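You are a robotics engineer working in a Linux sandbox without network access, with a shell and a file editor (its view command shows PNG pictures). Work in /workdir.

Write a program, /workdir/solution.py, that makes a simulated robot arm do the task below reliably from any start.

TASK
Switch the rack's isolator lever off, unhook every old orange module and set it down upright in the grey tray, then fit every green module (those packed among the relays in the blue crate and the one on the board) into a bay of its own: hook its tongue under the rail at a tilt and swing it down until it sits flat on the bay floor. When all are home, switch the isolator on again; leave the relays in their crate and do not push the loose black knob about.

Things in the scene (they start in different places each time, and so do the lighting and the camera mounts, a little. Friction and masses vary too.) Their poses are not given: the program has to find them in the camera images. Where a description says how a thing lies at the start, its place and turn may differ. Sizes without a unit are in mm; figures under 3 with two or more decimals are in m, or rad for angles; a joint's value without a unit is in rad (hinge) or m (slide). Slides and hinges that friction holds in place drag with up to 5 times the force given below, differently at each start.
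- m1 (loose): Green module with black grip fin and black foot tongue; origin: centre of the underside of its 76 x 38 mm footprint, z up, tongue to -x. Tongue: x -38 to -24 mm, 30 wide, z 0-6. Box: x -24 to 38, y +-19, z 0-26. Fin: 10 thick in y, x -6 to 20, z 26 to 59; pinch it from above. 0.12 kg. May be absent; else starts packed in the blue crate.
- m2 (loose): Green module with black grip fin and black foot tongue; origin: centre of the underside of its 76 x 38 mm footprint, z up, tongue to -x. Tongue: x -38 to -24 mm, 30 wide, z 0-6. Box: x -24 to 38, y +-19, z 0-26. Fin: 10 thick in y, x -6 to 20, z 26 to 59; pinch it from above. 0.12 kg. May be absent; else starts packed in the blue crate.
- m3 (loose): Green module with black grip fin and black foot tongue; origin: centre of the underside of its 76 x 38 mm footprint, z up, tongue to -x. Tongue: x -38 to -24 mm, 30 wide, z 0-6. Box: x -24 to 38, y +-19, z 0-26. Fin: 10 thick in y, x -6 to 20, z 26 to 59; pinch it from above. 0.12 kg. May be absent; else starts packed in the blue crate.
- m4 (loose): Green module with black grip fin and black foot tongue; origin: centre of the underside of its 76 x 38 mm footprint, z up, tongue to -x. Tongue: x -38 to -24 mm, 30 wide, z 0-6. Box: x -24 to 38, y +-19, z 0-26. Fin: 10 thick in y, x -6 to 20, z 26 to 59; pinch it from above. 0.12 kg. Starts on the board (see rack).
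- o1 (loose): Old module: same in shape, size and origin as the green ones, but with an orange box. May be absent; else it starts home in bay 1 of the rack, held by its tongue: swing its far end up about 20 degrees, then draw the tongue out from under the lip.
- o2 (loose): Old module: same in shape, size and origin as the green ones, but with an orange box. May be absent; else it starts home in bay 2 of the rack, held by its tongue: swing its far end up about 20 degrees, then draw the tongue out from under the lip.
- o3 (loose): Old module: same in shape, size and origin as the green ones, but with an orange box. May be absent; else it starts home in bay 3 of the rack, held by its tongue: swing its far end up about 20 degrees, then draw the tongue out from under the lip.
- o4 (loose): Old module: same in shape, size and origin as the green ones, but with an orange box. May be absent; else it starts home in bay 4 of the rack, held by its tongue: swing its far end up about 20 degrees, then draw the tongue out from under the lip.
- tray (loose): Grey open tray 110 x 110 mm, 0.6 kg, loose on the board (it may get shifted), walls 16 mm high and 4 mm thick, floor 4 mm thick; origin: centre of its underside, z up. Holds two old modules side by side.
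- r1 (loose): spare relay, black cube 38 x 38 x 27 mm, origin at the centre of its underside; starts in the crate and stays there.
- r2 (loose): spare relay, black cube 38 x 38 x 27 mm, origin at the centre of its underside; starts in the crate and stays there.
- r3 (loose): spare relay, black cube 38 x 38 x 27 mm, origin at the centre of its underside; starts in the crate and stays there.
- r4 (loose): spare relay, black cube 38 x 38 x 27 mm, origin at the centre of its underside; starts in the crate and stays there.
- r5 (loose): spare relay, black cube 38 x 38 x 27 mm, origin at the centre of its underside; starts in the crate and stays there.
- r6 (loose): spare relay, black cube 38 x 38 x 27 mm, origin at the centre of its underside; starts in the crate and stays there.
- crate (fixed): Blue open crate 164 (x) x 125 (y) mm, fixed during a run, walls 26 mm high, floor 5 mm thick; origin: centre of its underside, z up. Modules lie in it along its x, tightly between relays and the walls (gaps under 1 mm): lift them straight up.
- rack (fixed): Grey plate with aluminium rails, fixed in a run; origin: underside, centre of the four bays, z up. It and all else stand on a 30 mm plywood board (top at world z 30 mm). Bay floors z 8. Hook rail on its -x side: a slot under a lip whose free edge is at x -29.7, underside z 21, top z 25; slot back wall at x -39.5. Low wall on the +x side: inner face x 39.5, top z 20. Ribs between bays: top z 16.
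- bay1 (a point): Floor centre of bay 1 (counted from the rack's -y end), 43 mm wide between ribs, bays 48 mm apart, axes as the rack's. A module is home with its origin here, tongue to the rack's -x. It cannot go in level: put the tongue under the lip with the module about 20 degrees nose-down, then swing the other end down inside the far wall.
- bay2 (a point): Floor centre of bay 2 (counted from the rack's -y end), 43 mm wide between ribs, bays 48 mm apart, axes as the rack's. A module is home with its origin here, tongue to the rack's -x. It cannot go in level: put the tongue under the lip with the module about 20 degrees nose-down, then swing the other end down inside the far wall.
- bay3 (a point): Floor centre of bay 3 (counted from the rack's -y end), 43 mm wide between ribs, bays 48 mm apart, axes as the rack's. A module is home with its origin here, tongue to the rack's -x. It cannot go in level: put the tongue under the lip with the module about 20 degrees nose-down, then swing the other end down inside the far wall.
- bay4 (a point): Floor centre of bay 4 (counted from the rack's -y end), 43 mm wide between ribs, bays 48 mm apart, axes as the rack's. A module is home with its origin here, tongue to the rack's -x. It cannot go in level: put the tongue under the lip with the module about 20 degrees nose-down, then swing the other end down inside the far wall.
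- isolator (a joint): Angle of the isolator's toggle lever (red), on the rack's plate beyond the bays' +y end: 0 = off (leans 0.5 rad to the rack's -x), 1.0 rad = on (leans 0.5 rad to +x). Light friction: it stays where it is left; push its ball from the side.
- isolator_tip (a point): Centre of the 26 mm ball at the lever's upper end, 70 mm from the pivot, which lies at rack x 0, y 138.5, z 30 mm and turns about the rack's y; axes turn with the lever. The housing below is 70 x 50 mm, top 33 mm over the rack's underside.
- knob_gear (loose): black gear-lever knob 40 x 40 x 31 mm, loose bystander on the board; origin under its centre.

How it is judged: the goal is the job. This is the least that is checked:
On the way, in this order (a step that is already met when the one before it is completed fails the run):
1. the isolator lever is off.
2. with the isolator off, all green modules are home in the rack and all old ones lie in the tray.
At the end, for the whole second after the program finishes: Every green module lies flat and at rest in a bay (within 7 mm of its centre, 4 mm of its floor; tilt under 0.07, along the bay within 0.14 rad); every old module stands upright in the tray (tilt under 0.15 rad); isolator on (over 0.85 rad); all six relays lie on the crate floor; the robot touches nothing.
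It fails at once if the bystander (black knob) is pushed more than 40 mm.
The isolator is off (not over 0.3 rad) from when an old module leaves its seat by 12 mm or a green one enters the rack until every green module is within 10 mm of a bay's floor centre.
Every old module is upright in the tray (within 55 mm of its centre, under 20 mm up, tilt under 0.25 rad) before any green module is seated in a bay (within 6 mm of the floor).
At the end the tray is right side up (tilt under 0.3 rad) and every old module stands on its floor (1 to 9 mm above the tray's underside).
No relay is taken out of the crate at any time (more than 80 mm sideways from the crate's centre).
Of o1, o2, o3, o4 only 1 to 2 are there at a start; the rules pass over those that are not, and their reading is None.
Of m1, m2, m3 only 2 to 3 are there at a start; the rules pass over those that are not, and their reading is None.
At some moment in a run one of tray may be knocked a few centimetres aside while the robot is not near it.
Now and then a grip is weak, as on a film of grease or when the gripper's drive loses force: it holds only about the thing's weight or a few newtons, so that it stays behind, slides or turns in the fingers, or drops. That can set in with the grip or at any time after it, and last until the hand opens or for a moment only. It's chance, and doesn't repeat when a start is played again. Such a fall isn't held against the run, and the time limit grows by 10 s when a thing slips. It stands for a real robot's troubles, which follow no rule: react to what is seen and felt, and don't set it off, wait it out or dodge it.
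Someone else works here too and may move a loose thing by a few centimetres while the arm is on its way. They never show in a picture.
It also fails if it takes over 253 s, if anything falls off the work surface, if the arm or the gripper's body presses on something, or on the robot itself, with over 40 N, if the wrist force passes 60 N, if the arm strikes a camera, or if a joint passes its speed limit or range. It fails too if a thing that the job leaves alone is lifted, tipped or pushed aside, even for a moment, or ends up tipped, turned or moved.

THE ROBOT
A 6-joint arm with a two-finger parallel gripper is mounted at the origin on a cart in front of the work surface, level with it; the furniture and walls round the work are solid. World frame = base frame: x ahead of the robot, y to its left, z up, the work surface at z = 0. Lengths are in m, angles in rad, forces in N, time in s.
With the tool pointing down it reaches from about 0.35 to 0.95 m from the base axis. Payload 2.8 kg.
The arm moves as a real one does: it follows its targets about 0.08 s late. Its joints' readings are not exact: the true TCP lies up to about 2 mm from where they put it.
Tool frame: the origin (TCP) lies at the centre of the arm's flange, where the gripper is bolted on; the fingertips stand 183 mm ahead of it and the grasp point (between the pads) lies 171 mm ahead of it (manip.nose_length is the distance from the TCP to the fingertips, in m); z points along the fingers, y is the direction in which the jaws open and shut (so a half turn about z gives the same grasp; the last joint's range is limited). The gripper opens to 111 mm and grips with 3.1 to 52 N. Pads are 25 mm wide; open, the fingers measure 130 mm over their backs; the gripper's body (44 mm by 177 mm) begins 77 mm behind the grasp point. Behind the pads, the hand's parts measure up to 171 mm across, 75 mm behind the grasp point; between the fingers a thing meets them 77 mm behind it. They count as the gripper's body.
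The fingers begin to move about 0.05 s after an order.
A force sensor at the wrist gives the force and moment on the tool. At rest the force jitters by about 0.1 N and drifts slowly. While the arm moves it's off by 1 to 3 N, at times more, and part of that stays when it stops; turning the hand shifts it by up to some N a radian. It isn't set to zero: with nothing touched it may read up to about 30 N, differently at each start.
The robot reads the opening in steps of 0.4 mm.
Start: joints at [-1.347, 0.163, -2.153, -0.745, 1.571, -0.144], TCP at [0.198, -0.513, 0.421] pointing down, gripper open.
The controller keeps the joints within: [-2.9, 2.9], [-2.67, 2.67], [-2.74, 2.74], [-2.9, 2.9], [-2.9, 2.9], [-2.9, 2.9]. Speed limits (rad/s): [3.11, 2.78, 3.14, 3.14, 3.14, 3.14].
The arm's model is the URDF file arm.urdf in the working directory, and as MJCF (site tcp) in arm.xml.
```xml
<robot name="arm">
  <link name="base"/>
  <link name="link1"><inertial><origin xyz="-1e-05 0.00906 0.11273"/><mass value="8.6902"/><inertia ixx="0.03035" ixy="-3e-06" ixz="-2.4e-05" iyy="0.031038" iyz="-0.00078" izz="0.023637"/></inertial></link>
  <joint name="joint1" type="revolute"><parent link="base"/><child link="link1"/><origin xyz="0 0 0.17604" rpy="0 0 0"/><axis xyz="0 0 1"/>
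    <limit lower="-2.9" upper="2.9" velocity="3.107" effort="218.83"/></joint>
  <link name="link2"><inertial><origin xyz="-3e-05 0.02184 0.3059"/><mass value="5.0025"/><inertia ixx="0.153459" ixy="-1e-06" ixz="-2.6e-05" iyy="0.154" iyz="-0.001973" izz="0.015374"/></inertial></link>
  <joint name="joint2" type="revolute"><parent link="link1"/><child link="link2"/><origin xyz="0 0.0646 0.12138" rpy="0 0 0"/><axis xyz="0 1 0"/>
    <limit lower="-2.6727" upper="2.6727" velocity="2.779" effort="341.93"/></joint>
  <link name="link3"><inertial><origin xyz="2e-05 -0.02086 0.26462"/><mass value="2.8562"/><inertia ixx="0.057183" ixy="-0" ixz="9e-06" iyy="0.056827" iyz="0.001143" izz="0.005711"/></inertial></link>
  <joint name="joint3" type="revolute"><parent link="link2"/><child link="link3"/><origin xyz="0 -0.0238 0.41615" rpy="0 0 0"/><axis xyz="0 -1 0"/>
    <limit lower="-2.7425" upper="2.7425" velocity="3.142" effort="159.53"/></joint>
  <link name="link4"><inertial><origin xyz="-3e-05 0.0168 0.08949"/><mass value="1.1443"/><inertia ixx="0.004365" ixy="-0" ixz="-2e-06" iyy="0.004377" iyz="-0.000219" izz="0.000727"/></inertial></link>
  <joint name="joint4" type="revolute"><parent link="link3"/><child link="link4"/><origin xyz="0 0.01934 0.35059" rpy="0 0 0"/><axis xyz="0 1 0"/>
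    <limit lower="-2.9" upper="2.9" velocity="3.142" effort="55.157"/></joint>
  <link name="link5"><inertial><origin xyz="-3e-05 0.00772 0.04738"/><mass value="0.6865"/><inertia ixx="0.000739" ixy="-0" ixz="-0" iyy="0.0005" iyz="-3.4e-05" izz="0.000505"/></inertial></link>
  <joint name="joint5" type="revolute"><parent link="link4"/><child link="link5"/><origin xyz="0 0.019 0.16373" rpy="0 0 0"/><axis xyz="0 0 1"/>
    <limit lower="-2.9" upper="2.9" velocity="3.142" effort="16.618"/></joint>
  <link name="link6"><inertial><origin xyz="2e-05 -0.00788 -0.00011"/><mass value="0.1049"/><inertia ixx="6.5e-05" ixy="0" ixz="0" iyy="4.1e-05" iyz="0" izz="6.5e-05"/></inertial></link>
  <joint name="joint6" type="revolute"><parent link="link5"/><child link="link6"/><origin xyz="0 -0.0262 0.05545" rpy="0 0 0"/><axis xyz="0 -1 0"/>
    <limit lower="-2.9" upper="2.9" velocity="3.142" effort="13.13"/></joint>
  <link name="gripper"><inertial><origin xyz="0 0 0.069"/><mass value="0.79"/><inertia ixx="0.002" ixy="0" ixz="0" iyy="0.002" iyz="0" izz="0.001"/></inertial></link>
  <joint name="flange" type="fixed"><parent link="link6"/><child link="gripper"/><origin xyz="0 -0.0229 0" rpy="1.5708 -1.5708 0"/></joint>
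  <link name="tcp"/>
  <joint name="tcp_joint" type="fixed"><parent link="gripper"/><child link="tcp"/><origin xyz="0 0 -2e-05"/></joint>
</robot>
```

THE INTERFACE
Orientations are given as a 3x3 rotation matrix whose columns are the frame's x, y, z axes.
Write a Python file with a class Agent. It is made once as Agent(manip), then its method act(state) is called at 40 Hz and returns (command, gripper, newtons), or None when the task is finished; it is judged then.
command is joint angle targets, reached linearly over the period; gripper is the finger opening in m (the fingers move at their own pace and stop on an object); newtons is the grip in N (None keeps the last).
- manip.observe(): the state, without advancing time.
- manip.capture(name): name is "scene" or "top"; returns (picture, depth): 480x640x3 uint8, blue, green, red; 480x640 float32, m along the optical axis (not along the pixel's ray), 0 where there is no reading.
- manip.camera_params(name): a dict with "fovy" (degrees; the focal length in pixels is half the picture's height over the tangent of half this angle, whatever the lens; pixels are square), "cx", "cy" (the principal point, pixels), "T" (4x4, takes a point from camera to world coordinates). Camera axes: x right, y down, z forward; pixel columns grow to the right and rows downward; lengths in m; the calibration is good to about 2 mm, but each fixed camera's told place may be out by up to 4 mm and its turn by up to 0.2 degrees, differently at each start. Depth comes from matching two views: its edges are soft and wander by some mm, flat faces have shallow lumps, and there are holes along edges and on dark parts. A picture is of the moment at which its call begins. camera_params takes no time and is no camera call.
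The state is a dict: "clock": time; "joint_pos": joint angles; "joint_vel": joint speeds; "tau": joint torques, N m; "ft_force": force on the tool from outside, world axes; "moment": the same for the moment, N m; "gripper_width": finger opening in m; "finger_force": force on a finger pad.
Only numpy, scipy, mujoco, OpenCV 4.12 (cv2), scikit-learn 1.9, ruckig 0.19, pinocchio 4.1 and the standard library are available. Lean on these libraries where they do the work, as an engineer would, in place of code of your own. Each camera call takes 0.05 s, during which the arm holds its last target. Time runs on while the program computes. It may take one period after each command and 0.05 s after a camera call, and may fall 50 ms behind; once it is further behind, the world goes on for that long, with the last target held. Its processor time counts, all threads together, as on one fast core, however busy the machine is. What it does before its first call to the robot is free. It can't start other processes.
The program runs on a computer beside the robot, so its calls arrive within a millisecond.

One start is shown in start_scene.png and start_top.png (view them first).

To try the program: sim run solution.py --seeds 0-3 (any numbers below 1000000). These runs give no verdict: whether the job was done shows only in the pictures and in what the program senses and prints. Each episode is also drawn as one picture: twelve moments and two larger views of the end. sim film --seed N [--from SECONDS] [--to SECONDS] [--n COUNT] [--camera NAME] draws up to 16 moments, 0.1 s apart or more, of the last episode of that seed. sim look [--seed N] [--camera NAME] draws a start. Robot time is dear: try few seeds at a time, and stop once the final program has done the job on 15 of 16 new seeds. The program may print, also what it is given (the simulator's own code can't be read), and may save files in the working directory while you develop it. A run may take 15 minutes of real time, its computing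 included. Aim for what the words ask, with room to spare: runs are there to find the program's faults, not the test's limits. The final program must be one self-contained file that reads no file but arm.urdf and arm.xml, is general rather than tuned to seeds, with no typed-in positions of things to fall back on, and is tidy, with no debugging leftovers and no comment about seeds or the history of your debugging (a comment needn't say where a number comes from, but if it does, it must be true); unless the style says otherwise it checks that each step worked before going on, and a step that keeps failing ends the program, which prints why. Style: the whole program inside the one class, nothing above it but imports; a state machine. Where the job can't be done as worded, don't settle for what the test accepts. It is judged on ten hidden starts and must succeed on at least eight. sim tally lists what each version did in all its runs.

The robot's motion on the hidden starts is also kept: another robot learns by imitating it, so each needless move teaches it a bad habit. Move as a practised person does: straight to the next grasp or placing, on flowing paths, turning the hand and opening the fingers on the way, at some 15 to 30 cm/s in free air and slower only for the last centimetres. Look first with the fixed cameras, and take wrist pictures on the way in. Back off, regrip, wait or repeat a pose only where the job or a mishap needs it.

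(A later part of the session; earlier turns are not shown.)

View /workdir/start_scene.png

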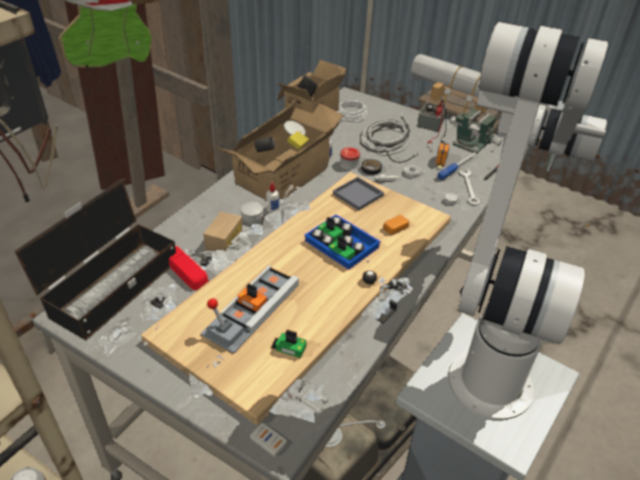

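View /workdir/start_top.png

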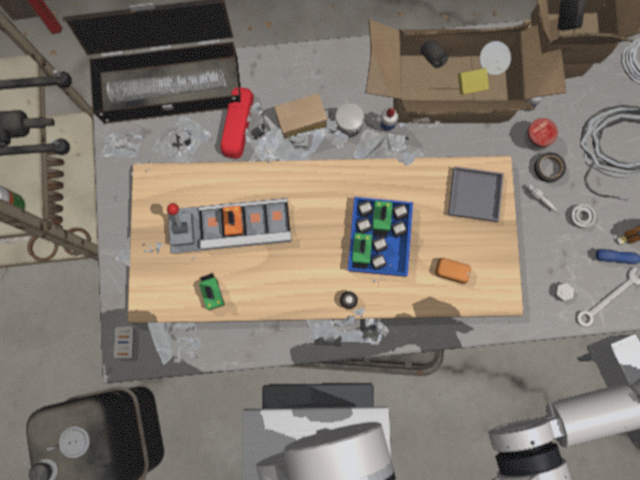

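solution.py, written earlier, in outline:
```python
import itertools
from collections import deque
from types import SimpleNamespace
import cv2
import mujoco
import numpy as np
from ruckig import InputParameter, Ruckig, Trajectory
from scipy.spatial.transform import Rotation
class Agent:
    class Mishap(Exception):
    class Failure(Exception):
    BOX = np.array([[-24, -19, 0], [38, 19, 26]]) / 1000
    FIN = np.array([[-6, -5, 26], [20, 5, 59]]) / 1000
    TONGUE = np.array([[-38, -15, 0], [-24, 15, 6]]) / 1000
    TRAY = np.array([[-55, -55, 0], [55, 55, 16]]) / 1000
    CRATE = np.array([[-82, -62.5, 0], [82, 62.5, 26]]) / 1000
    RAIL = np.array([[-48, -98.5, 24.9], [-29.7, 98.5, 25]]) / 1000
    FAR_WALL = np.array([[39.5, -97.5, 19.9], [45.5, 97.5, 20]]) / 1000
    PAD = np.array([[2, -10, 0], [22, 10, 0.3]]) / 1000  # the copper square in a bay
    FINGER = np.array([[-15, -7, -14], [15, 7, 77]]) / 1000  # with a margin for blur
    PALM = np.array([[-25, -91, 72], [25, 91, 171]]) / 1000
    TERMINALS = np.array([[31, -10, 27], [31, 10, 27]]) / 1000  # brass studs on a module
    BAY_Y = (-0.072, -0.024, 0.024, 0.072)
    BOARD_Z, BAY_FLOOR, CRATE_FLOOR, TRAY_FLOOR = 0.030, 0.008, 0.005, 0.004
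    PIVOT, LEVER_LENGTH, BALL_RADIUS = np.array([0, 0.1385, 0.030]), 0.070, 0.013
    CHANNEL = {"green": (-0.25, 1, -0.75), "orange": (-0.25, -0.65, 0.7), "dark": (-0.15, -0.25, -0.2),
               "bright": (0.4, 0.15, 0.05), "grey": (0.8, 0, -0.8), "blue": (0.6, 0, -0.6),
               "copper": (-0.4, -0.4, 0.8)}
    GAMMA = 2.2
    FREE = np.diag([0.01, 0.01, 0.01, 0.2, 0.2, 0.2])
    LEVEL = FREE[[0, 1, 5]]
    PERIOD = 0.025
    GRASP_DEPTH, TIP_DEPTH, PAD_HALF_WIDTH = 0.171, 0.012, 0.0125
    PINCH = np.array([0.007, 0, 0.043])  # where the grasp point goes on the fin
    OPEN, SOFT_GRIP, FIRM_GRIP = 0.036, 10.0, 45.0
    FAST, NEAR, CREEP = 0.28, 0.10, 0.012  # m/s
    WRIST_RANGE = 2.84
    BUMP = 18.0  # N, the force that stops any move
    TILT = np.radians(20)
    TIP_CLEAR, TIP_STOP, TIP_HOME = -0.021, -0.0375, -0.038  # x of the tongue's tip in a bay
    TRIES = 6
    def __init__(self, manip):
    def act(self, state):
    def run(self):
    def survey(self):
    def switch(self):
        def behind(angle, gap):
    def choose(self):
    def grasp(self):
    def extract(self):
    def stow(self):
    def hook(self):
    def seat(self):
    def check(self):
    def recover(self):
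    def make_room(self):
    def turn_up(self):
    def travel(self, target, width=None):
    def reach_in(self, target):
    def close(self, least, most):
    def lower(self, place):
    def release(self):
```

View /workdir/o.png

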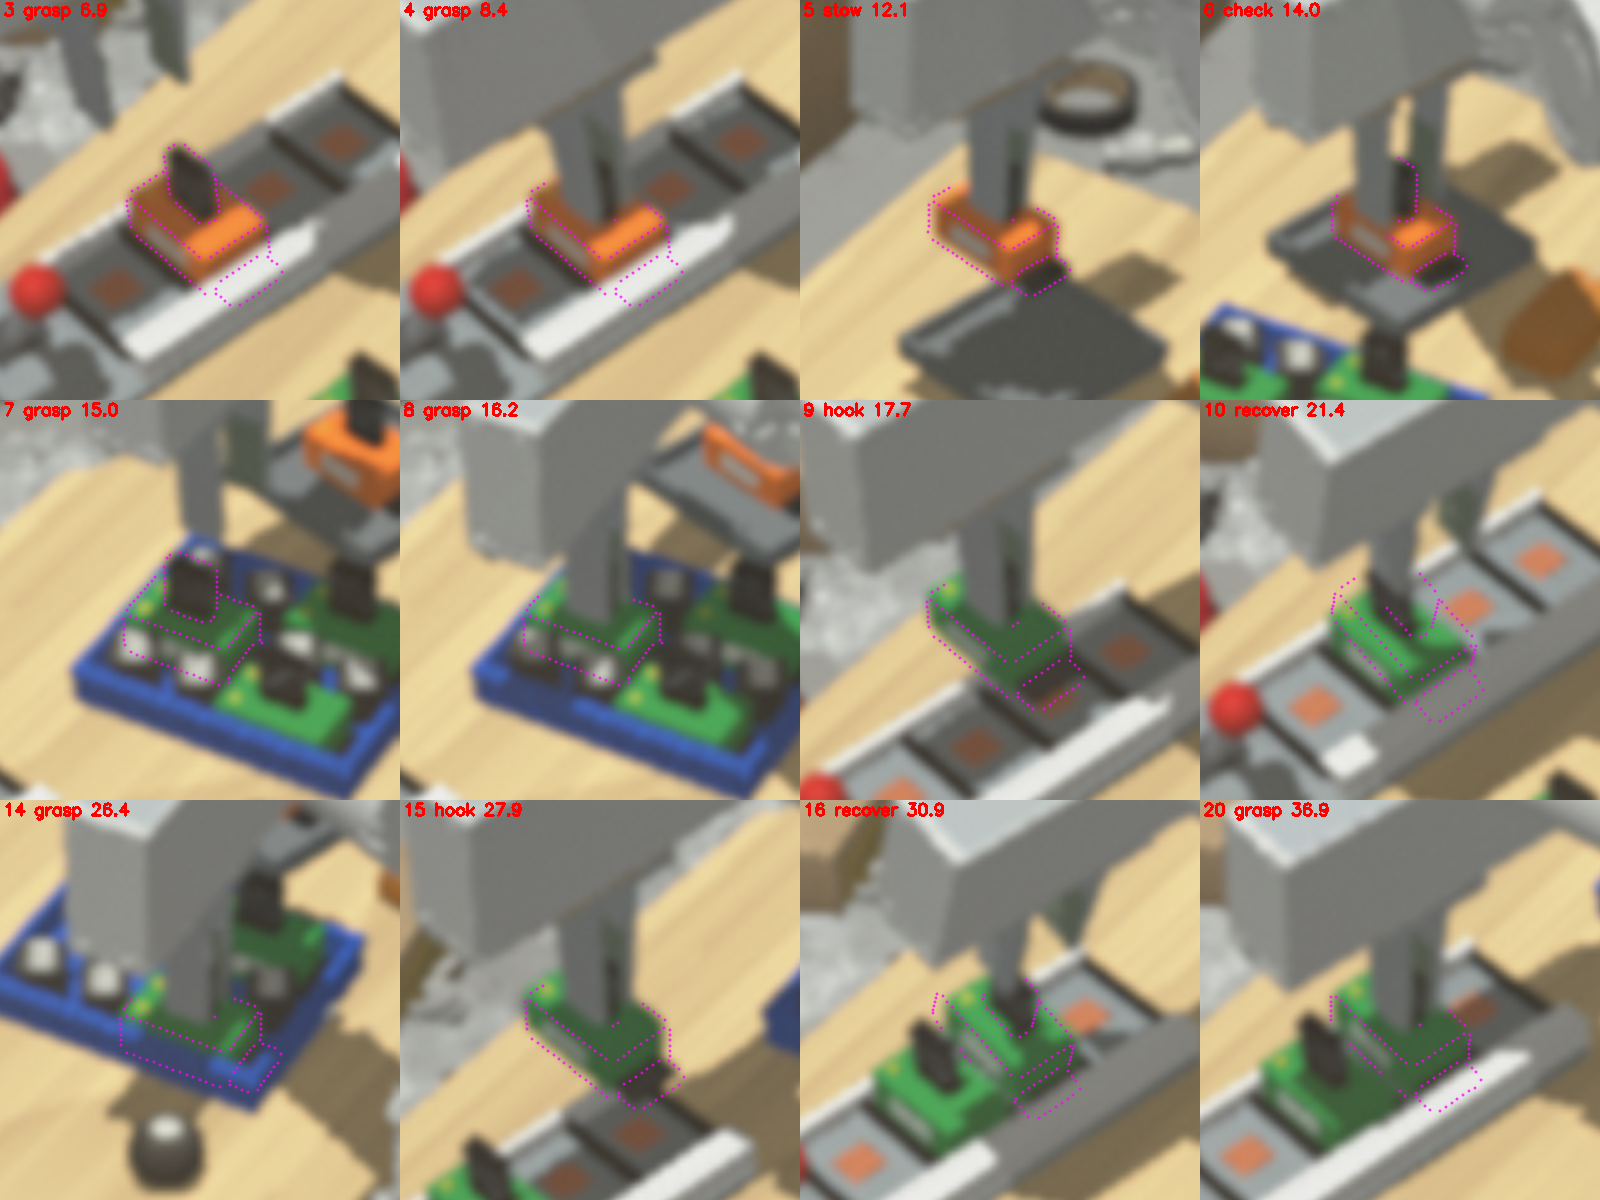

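```bash
cd /workdir; cat > idn.py <<'E'
import pickle,numpy as np,mujoco,cv2
np.set_printoptions(suppress=True,linewidth=200,precision=3)
out,log=pickle.load(open('d2/p.pkl','rb'))
M=mujoco.MjModel.from_xml_path('arm.xml');D=mujoco.MjData(M)
t=np.array([s['clock'] for s,_ in log]); q=np.array([s['joint_pos'] for s,_ in log]); v=np.array([s['joint_vel'] for s,_ in log]); tau=np.array([s['tau'] for s,_ in log]); c=np.array([x for _,x in log])
G=[];MM=[]
for a,b in zip(q,v):
    D.qpos[:]=a;D.qvel[:]=b;mujoco.mj_forward(M,D);G.append(D.qfrc_bias.copy()); m=np.zeros((6,6)); 
    for j in range(6): mujoco.mj_mulM(M,D,m[j],np.eye(6)[j])
    MM.append(m)
G=np.array(G);MM=np.array(MM); print(MM[200])
# command as function of time
tt=np.ravel([[x-.025 if 0 else x] for x in t]); 
tc=[];cc=[]
for i in range(len(t)-1):
    tc.append(t[i+1]-.025); cc.append(c[i-1] if i else c[0]); tc.append(t[i+1]-1e-6); cc.append(c[i])
tc=np.array(tc);cc=np.array(cc)
def cmd(T): return np.stack([np.interp(T,tc,cc[:,j]) for j in range(6)],1)
acc=np.gradient(v,t,axis=0)
for j in range(6):
    best=[]
    for dl in np.arange(0,.12,.005):
        r=cmd(t-dl); rv=(cmd(t-dl+.01)-cmd(t-dl-.01))/.02
        A=np.c_[r[:,j]-q[:,j],-v[:,j],rv[:,j],np.ones(len(t))]; y=tau[:,j]-G[:,j]
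        k=np.linalg.lstsq(A,y,rcond=None)[0]; best.append((np.std(A@k-y),dl,k))
    b=min(best,key=lambda x:x[0]); print(j,b,np.std(y))
    y=tau[:,j]-G[:,j]-np.einsum('nk,nk->n',MM[:,j],acc); A=np.c_[np.tanh(v[:,j]/.01),v[:,j],np.ones(len(t))]; k=np.linalg.lstsq(A,y,rcond=None)[0]; print('   fric',k,np.std(A@k-y))
e=(cmd(t-.08)-q)*1e3
im=np.full((1500,1500,3),255,np.uint8)
for j in range(6):
    y0=125+250*j; cv2.line(im,(0,y0),(1500,y0),(200,200,200))
    y=tau[:,j]-G[:,j]
    for s,col in((e[:,j]*15,(0,0,255)),(v[:,j]*120,(255,0,0)),(y/abs(y).max()*100,(0,160,0))):
        cv2.polylines(im,[np.c_[t*180,y0-s].astype(np.int32)],False,col,1)
cv2.imwrite('o.png',im)
E
python idn.py
```

View /workdir/o.png

```text
[[ 8.154 -0.129 -0.083 -0.     0.053 -0.001]
 [-0.129 20.666 -0.437  0.25  -0.     0.   ]
 [-0.083 -0.437  3.258 -0.154  0.    -0.   ]
 [-0.     0.25  -0.154  0.512 -0.     0.   ]
 [ 0.053 -0.     0.    -0.     0.128  0.   ]
 [-0.001  0.    -0.     0.     0.     0.094]]
0 (np.float64(2.510793490371691), np.float64(0.0), array([638.062,  95.307,  67.536,  12.58 ])) 6.376607893746145
   fric [ 3.619 12.751 11.411] 1.9789864614538832
1 (np.float64(9.31561510896361), np.float64(0.055), array([6921.318,  -17.634, -178.755,   -2.284])) 26.52456462594706
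   fric [26.404  7.388  0.997] 9.596736783632437
2 (np.float64(6.196627971331555), np.float64(0.08), array([1740.521,  -15.783,    7.059,   -2.186])) 10.875243196474178
   fric [12.162  0.984  0.218] 4.346004915684473
3 (np.float64(2.05571336188308), np.float64(0.085), array([709.236, -41.747, -25.939,  -0.857])) 4.105671128131703
   fric [ 4.508  0.912 -0.106] 1.5506063411319566
4 (np.float64(0.3616581252130434), np.float64(0.025), array([288.628,  -3.926, -16.452,  -0.104])) 0.5955763281380799
   fric [ 1.251 -5.454 -0.003] 0.2652881913517004
5 (np.float64(0.42180399110907035), np.float64(0.075), array([ 38.113, -24.387, -21.859,   0.146])) 0.6870832954672449
   fric [0.743 0.082 0.049] 0.27769281633856124
```

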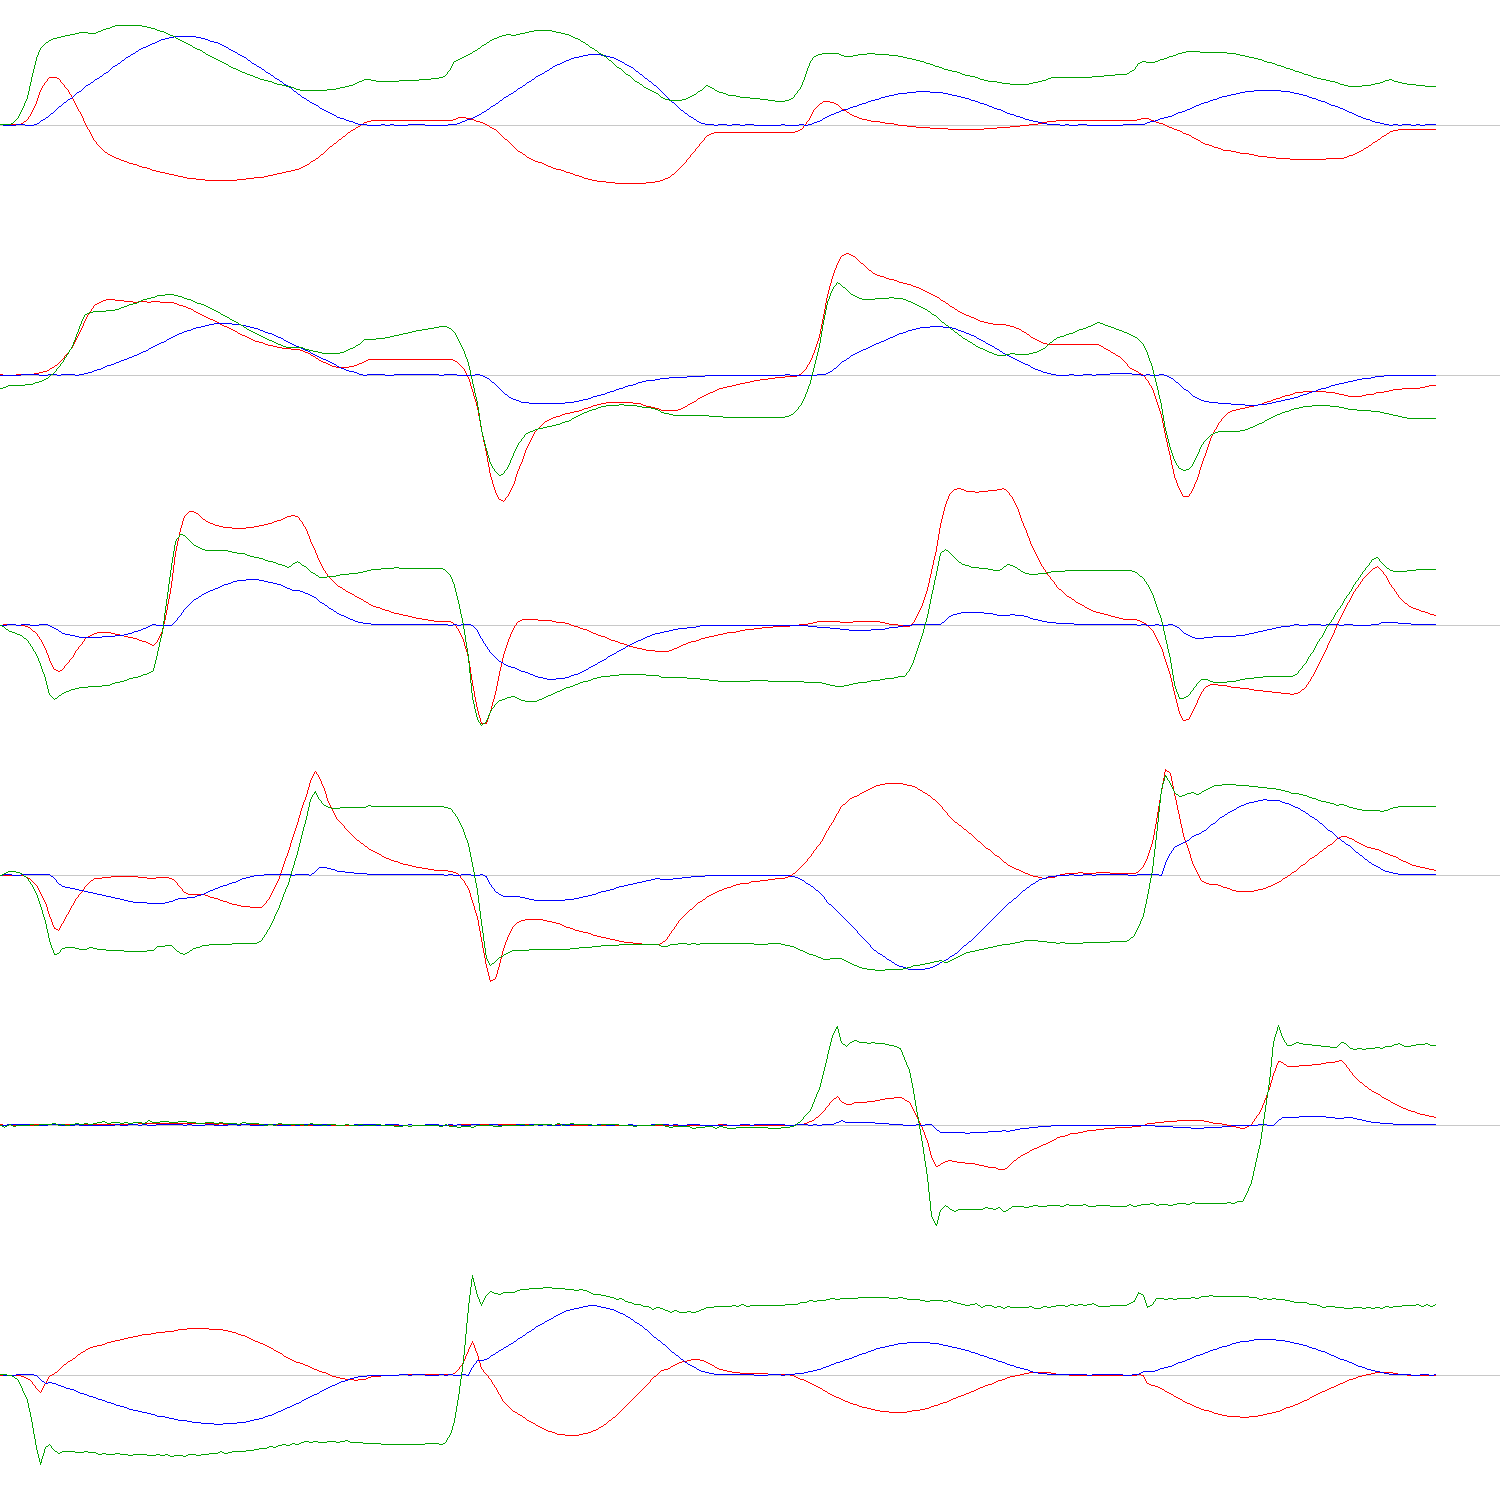

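```bash
cd /workdir; cat > idn.py <<'E'
import pickle,numpy as np,mujoco,cv2
from solution import Agent
np.set_printoptions(suppress=True,linewidth=200,precision=3)
L=[l for l in pickle.load(open('logs/269854.pkl','rb'))['log'] if l['st']['clock']>8.6]
a=Agent(None); a.bias=np.array([-4.347e-3,-.505e-3,0]); a.joints=L[0]['st']['joint_pos'].copy(); c=[]
for l in L: a.base=l['sp'].copy(); a.advance(); c.append(a.joints.copy())
c=np.array(c)
M=a.model;D=a.data
t,q,v,tau=(np.array([l['st'][k] for l in L]) for k in('clock','joint_pos','joint_vel','tau'))
G=[];MM=[]
for x,b in zip(q,v):
    D.qpos[:]=x;D.qvel[:]=b;mujoco.mj_forward(M,D);G.append(D.qfrc_bias.copy()); m=np.zeros((6,6)); 
    for j in range(6): mujoco.mj_mulM(M,D,m[j],np.eye(6)[j])
    MM.append(m)
G=np.array(G);MM=np.array(MM); y=tau-G
ok=np.array([i for i in range(10,len(t)-1) if t[i+1]-t[i-9]<.2505])
pickle.dump((t,q,v,y,c,ok,MM),open('d2/id.pkl','wb'))
Is=[]
for j in range(6):
    A=np.stack([np.roll(c[:,j],k)-q[:,j] for k in range(1,8)]+[-v[:,j]],1)
    dA=A[ok]-A[ok-1]; dy=y[ok,j]-y[ok-1,j]; w=np.ones(len(ok))
    for it in range(20):
        k=np.linalg.lstsq(dA*w[:,None],dy*w,rcond=None)[0]; r=dA@k-dy; s=np.median(abs(r)); w=1/np.sqrt(1+(r/s/2)**2)
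    print(j,k,'Kp',k[:7].sum(),'res',s); Is.append((y[:,j]-A@k,A[:,:7]@k[:7]/k[:7].sum()))
    acc=np.gradient(v,t,axis=0); f=y[:,j]-np.einsum('nk,nk->n',MM[:,j],acc); m=ok[abs(v[ok,j])>.02]
    B=np.c_[np.sign(v[m,j]),v[m,j],np.sign(v[m,j])*abs(G[m,j]),np.ones(len(m))]; kk=np.linalg.lstsq(B,f[m],rcond=None)[0]; print('    fric',kk,np.std(B@kk-f[m]))
im=np.full((1500,1800,3),255,np.uint8)
for j in range(6):
    y0=125+250*j; cv2.line(im,(0,y0),(1800,y0),(200,200,200)); sc=90/np.percentile(abs(y[:,j]),95)
    for s,col in(((np.roll(c[:,j],3)-q[:,j])*8000,(0,0,255)),(v[:,j]*200,(255,0,0)),(y[:,j]*sc,(0,160,0)),(Is[j][0]*sc,(0,0,0))):
        cv2.polylines(im,[np.c_[(t[ok]-12)*180,y0-s[ok]].astype(np.int32)],False,col,1)
cv2.imwrite('o.png',im)
E
python idn.py
```

View /workdir/o.png

```text
0 [1175.743 1177.314 -114.638 -256.775 -693.781  -43.856  583.179  111.999] Kp 1827.185992061701 res 0.13868072950549798
    fric [14.552 13.815 -0.565  0.007] 0.6125752284981336
1 [2184.543 2718.304  -78.003  121.588 -825.1     55.963  105.315  286.819] Kp 4282.608983881471 res 0.44284880625876966
    fric [20.87  21.72   0.064 -0.206] 1.331711417538051
2 [ 635.456 1105.842  316.991  163.275 -173.898  139.529  102.478   95.328] Kp 2289.6731232378543 res 0.1420497389597569
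    fric [9.992 5.44  0.067 0.028] 0.6404699589924534
3 [126.195 228.737  74.143  48.534  11.136  35.813  69.321  12.57 ] Kp 593.8800012938568 res 0.03067721524430505
    fric [ 4.919  1.98  -0.182 -0.065] 0.3211094617815659
4 [ 57.226 105.264 116.22   47.586 -30.381  27.953  72.021   4.623] Kp 395.8888937200577 res 0.010048855806133437
    fric [ 0.939  0.01   1.46  -0.013] 0.1839334527389242
5 [ 34.355  76.102  41.569  58.433  47.17  -97.213 103.219   2.322] Kp 263.6343439441621 res 0.010436564756172417
    fric [0.713 0.221 3.041 0.   ] 0.016044931668885265
```

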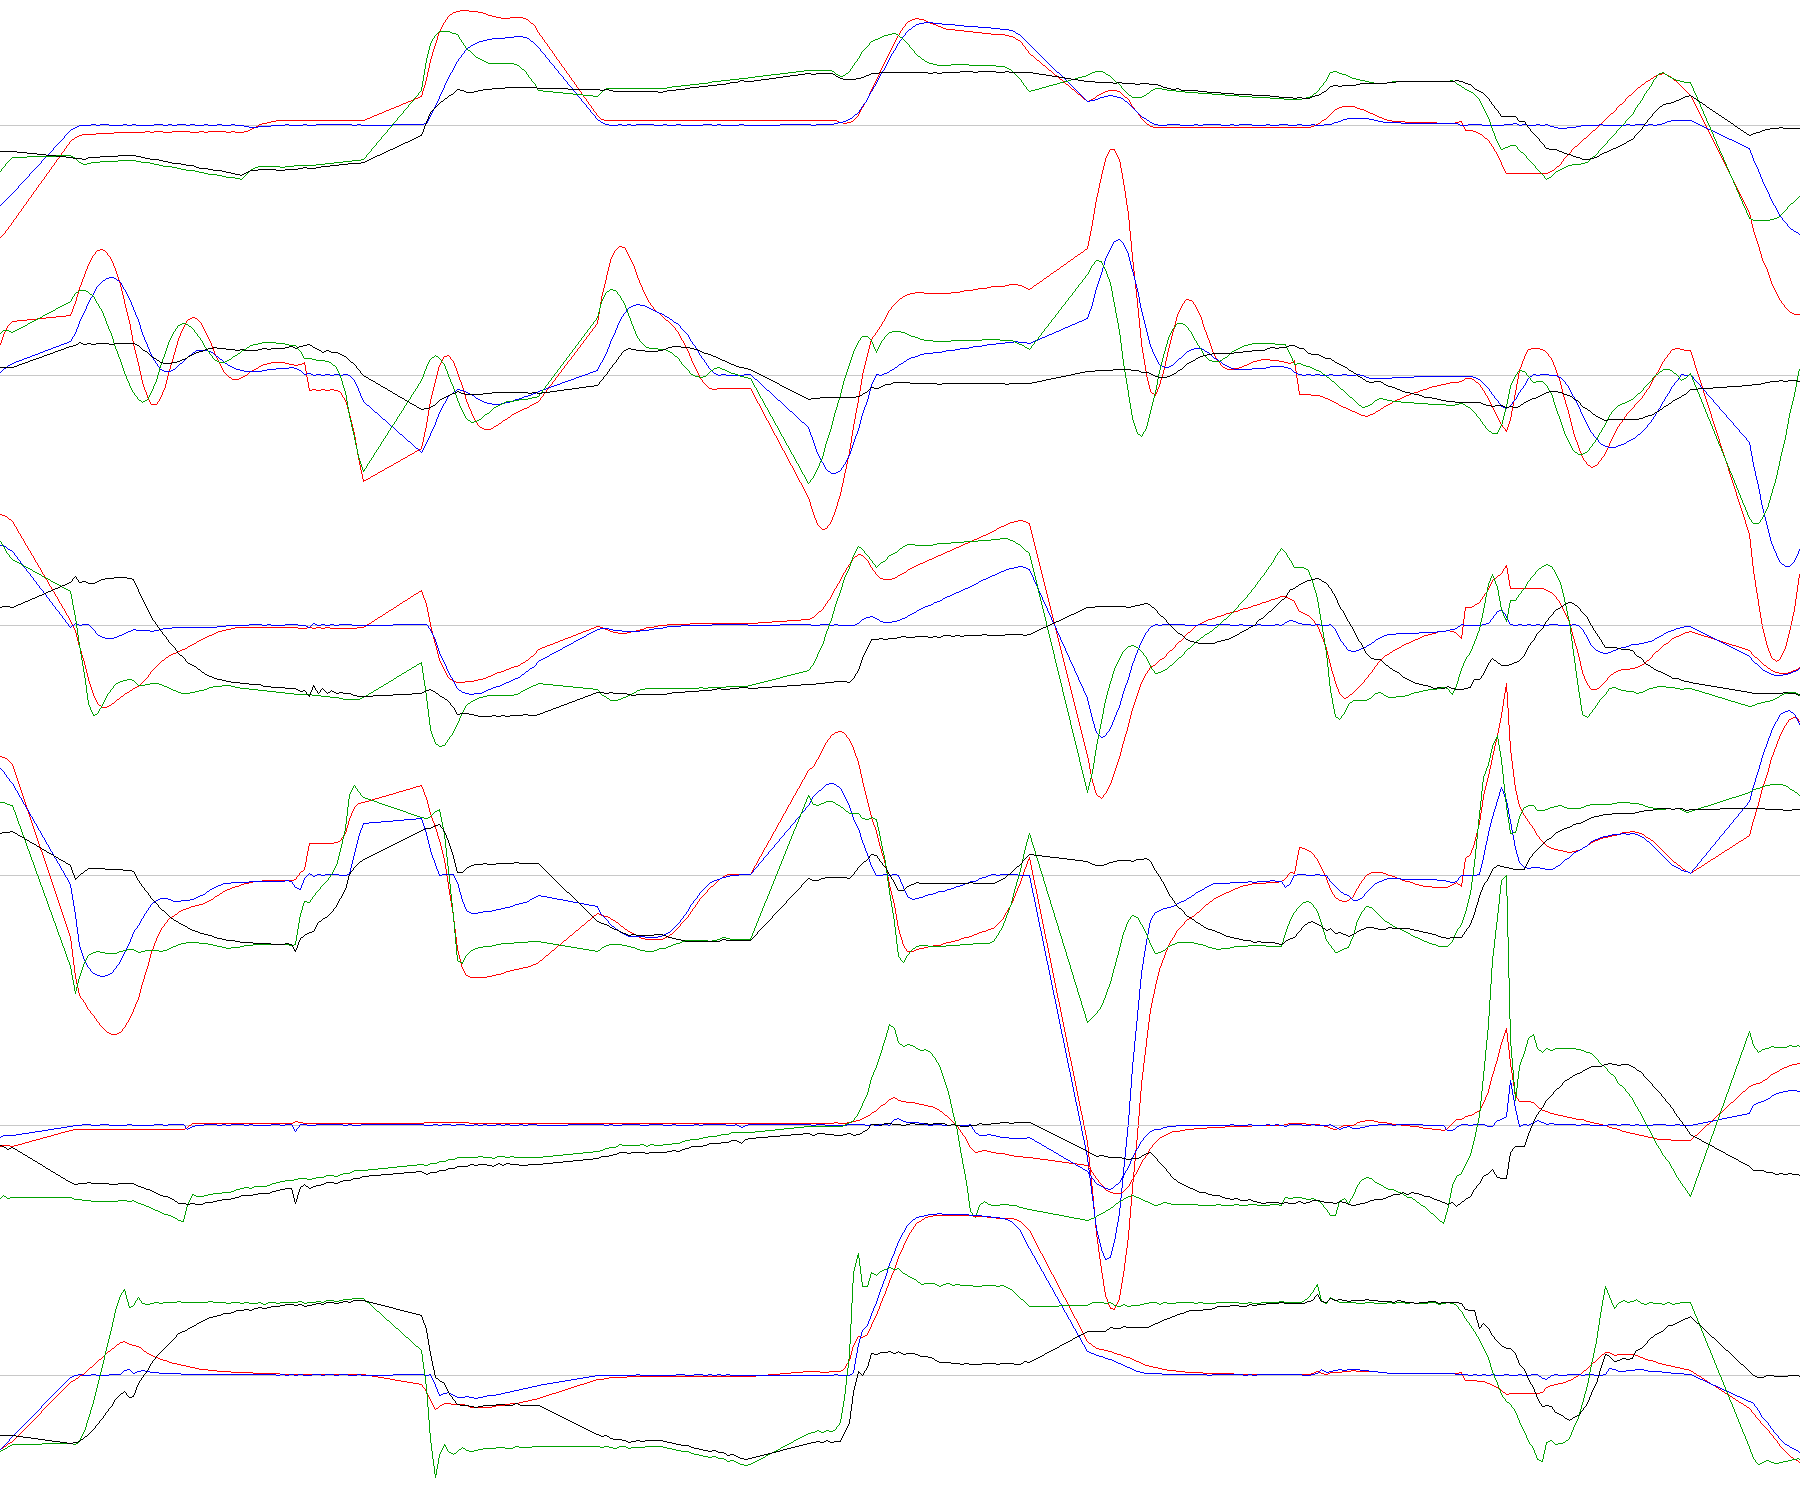

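```bash
cd /workdir; cat > idn2.py <<'E'
import pickle,numpy as np
from scipy.signal import lfilter
from scipy.optimize import least_squares
np.set_printoptions(suppress=True,linewidth=200,precision=4)
t,q,v,y,c,ok,MM=pickle.load(open('d2/id.pkl','rb'))
tc=[];cc=[]
for i in range(len(t)-1):
    tc+= [t[i+1]-.025+1e-7,t[i+1]]; cc+=[c[i-1] if i else c[0],c[i]]
tc=np.array(tc);cc=np.array(cc); h=.001; T=np.arange(t[0],t[-1],h)
C=np.stack([np.interp(T,tc,cc[:,j]) for j in range(6)],1)-c[0]
def ref(p):
    x=C
    for tau in p[1:]:
        a=np.exp(-h/abs(tau)); x=lfilter([1-a],[1,-a],x,axis=0)
    xv=np.gradient(x,h,axis=0)
    return [np.stack([np.interp(t-p[0],T,z[:,j]) for j in range(6)],1) for z in (x+c[0],xv)]
fast=abs(v).max(1)>.25
m=ok[fast[ok]&fast[ok-1]]
def fit(p,show=False):
    r,rv=ref(p); out=[];K=[]
    for j in range(6):
        A=np.c_[r[:,j]-q[:,j],rv[:,j]-v[:,j]]; dA=A[m]-A[m-1]; dy=y[m,j]-y[m-1,j]
        k=np.linalg.lstsq(dA,dy,rcond=None)[0]; out.append((dA@k-dy)/dy.std()); K.append(k)
        if show: print(j,k,out[-1].std())
    return (np.array(K),r,rv) if show else np.concatenate(out)
for p0 in([.01,.06],[.005,.05,.01]):
    s=least_squares(fit,p0,diff_step=1e-2,loss='soft_l1',f_scale=.1); print(s.x,s.cost); K,r,rv=fit(s.x,True)
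I=y-K[:,0]*(r-q)-K[:,1]*(rv-v); dI=(I[ok]-I[ok-1])/.025; e=((r-q)[ok]+(r-q)[ok-1])/2*K[:,0]
for nm,sp in(('rv',abs(rv[ok]).max(1)),('own',None)):
  for lo,hi in zip([0,.02,.04,.06,.08,.1,.15,.2,.3],[.02,.04,.06,.08,.1,.15,.2,.3,2]):
    o=[]
    for j in range(6):
        z=sp if sp is not None else abs(rv[ok,j]); k=(z>lo)&(z<=hi); o.append((dI[k,j]@e[k,j])/(e[k,j]@e[k,j]+1e-9))
    print(nm,lo,hi,k.sum(),np.round(o,1))
print(abs(I[ok]).max(0))
E
python idn2.py
```

```text
[0.0184 0.0544] 61.76343005885584
0 [2960.5366  198.6924] 0.3502991609597828
1 [4628.3533  298.372 ] 0.1463553791791713
2 [2218.9614   87.6139] 0.26771931233538004
3 [686.9921  16.3198] 0.34242909440354913
4 [384.7681   3.9921] 0.17475537619919787
5 [432.2524   1.9909] 0.3051318719307687
[0.0027 0.049  0.0213] 60.23555302147784
0 [2989.4761  201.0413] 0.3549839365410043
1 [4692.4502  301.2187] 0.14791276848568102
2 [2228.4432   87.4571] 0.2650115536118414
3 [716.4806  15.7449] 0.32614075203275905
4 [387.0608   4.0579] 0.17133694121595927
5 [429.5714   1.9382] 0.301224743761168
rv 0 0.02 107 [4.1 4.4 4.1 4.1 3.8 4. ]
rv 0.02 0.04 109 [3.7 3.6 4.  4.6 4.3 3.9]
rv 0.04 0.06 35 [3.6 3.6 3.8 4.9 4.4 4.2]
rv 0.06 0.08 33 [4.4 3.7 4.4 6.1 5.1 4. ]
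rv 0.08 0.1 31 [3.8 3.8 4.  5.9 3.7 4. ]
rv 0.1 0.15 72 [3.2 3.7 3.8 4.6 3.1 3.9]
rv 0.15 0.2 67 [3.3 4.1 3.4 3.6 2.5 3.3]
rv 0.2 0.3 208 [3.3 3.7 3.2 3.5 1.8 3.5]
rv 0.3 2 879 [-0.  -0.1 -0.1  0.1 -0.   0.1]
own 0 0.02 713 [3.4 3.  2.2 1.3 0.5 2.7]
own 0.02 0.04 75 [1.3 2.6 1.9 1.7 0.1 0.2]
own 0.04 0.06 12 [-0.   1.9  1.7  1.1 -0.   1.2]
own 0.06 0.08 12 [ 4.4  3.   0.3  2.7 -0.   1.8]
own 0.08 0.1 15 [ 1.   2.   2.2  1.5 -0.5  0.8]
own 0.1 0.15 36 [2.9 1.7 0.6 2.3 0.1 1.2]
own 0.15 0.2 29 [ 0.5  1.2 -0.1  1.8 -0.   2. ]
own 0.2 0.3 106 [1.2 1.4 0.1 1.6 0.  0.4]
own 0.3 2 544 [-0.  -0.2 -0.2  0.1 -0.   0. ]
[19.0307 40.3748 14.0056  5.0508  1.0298  0.8973]
```

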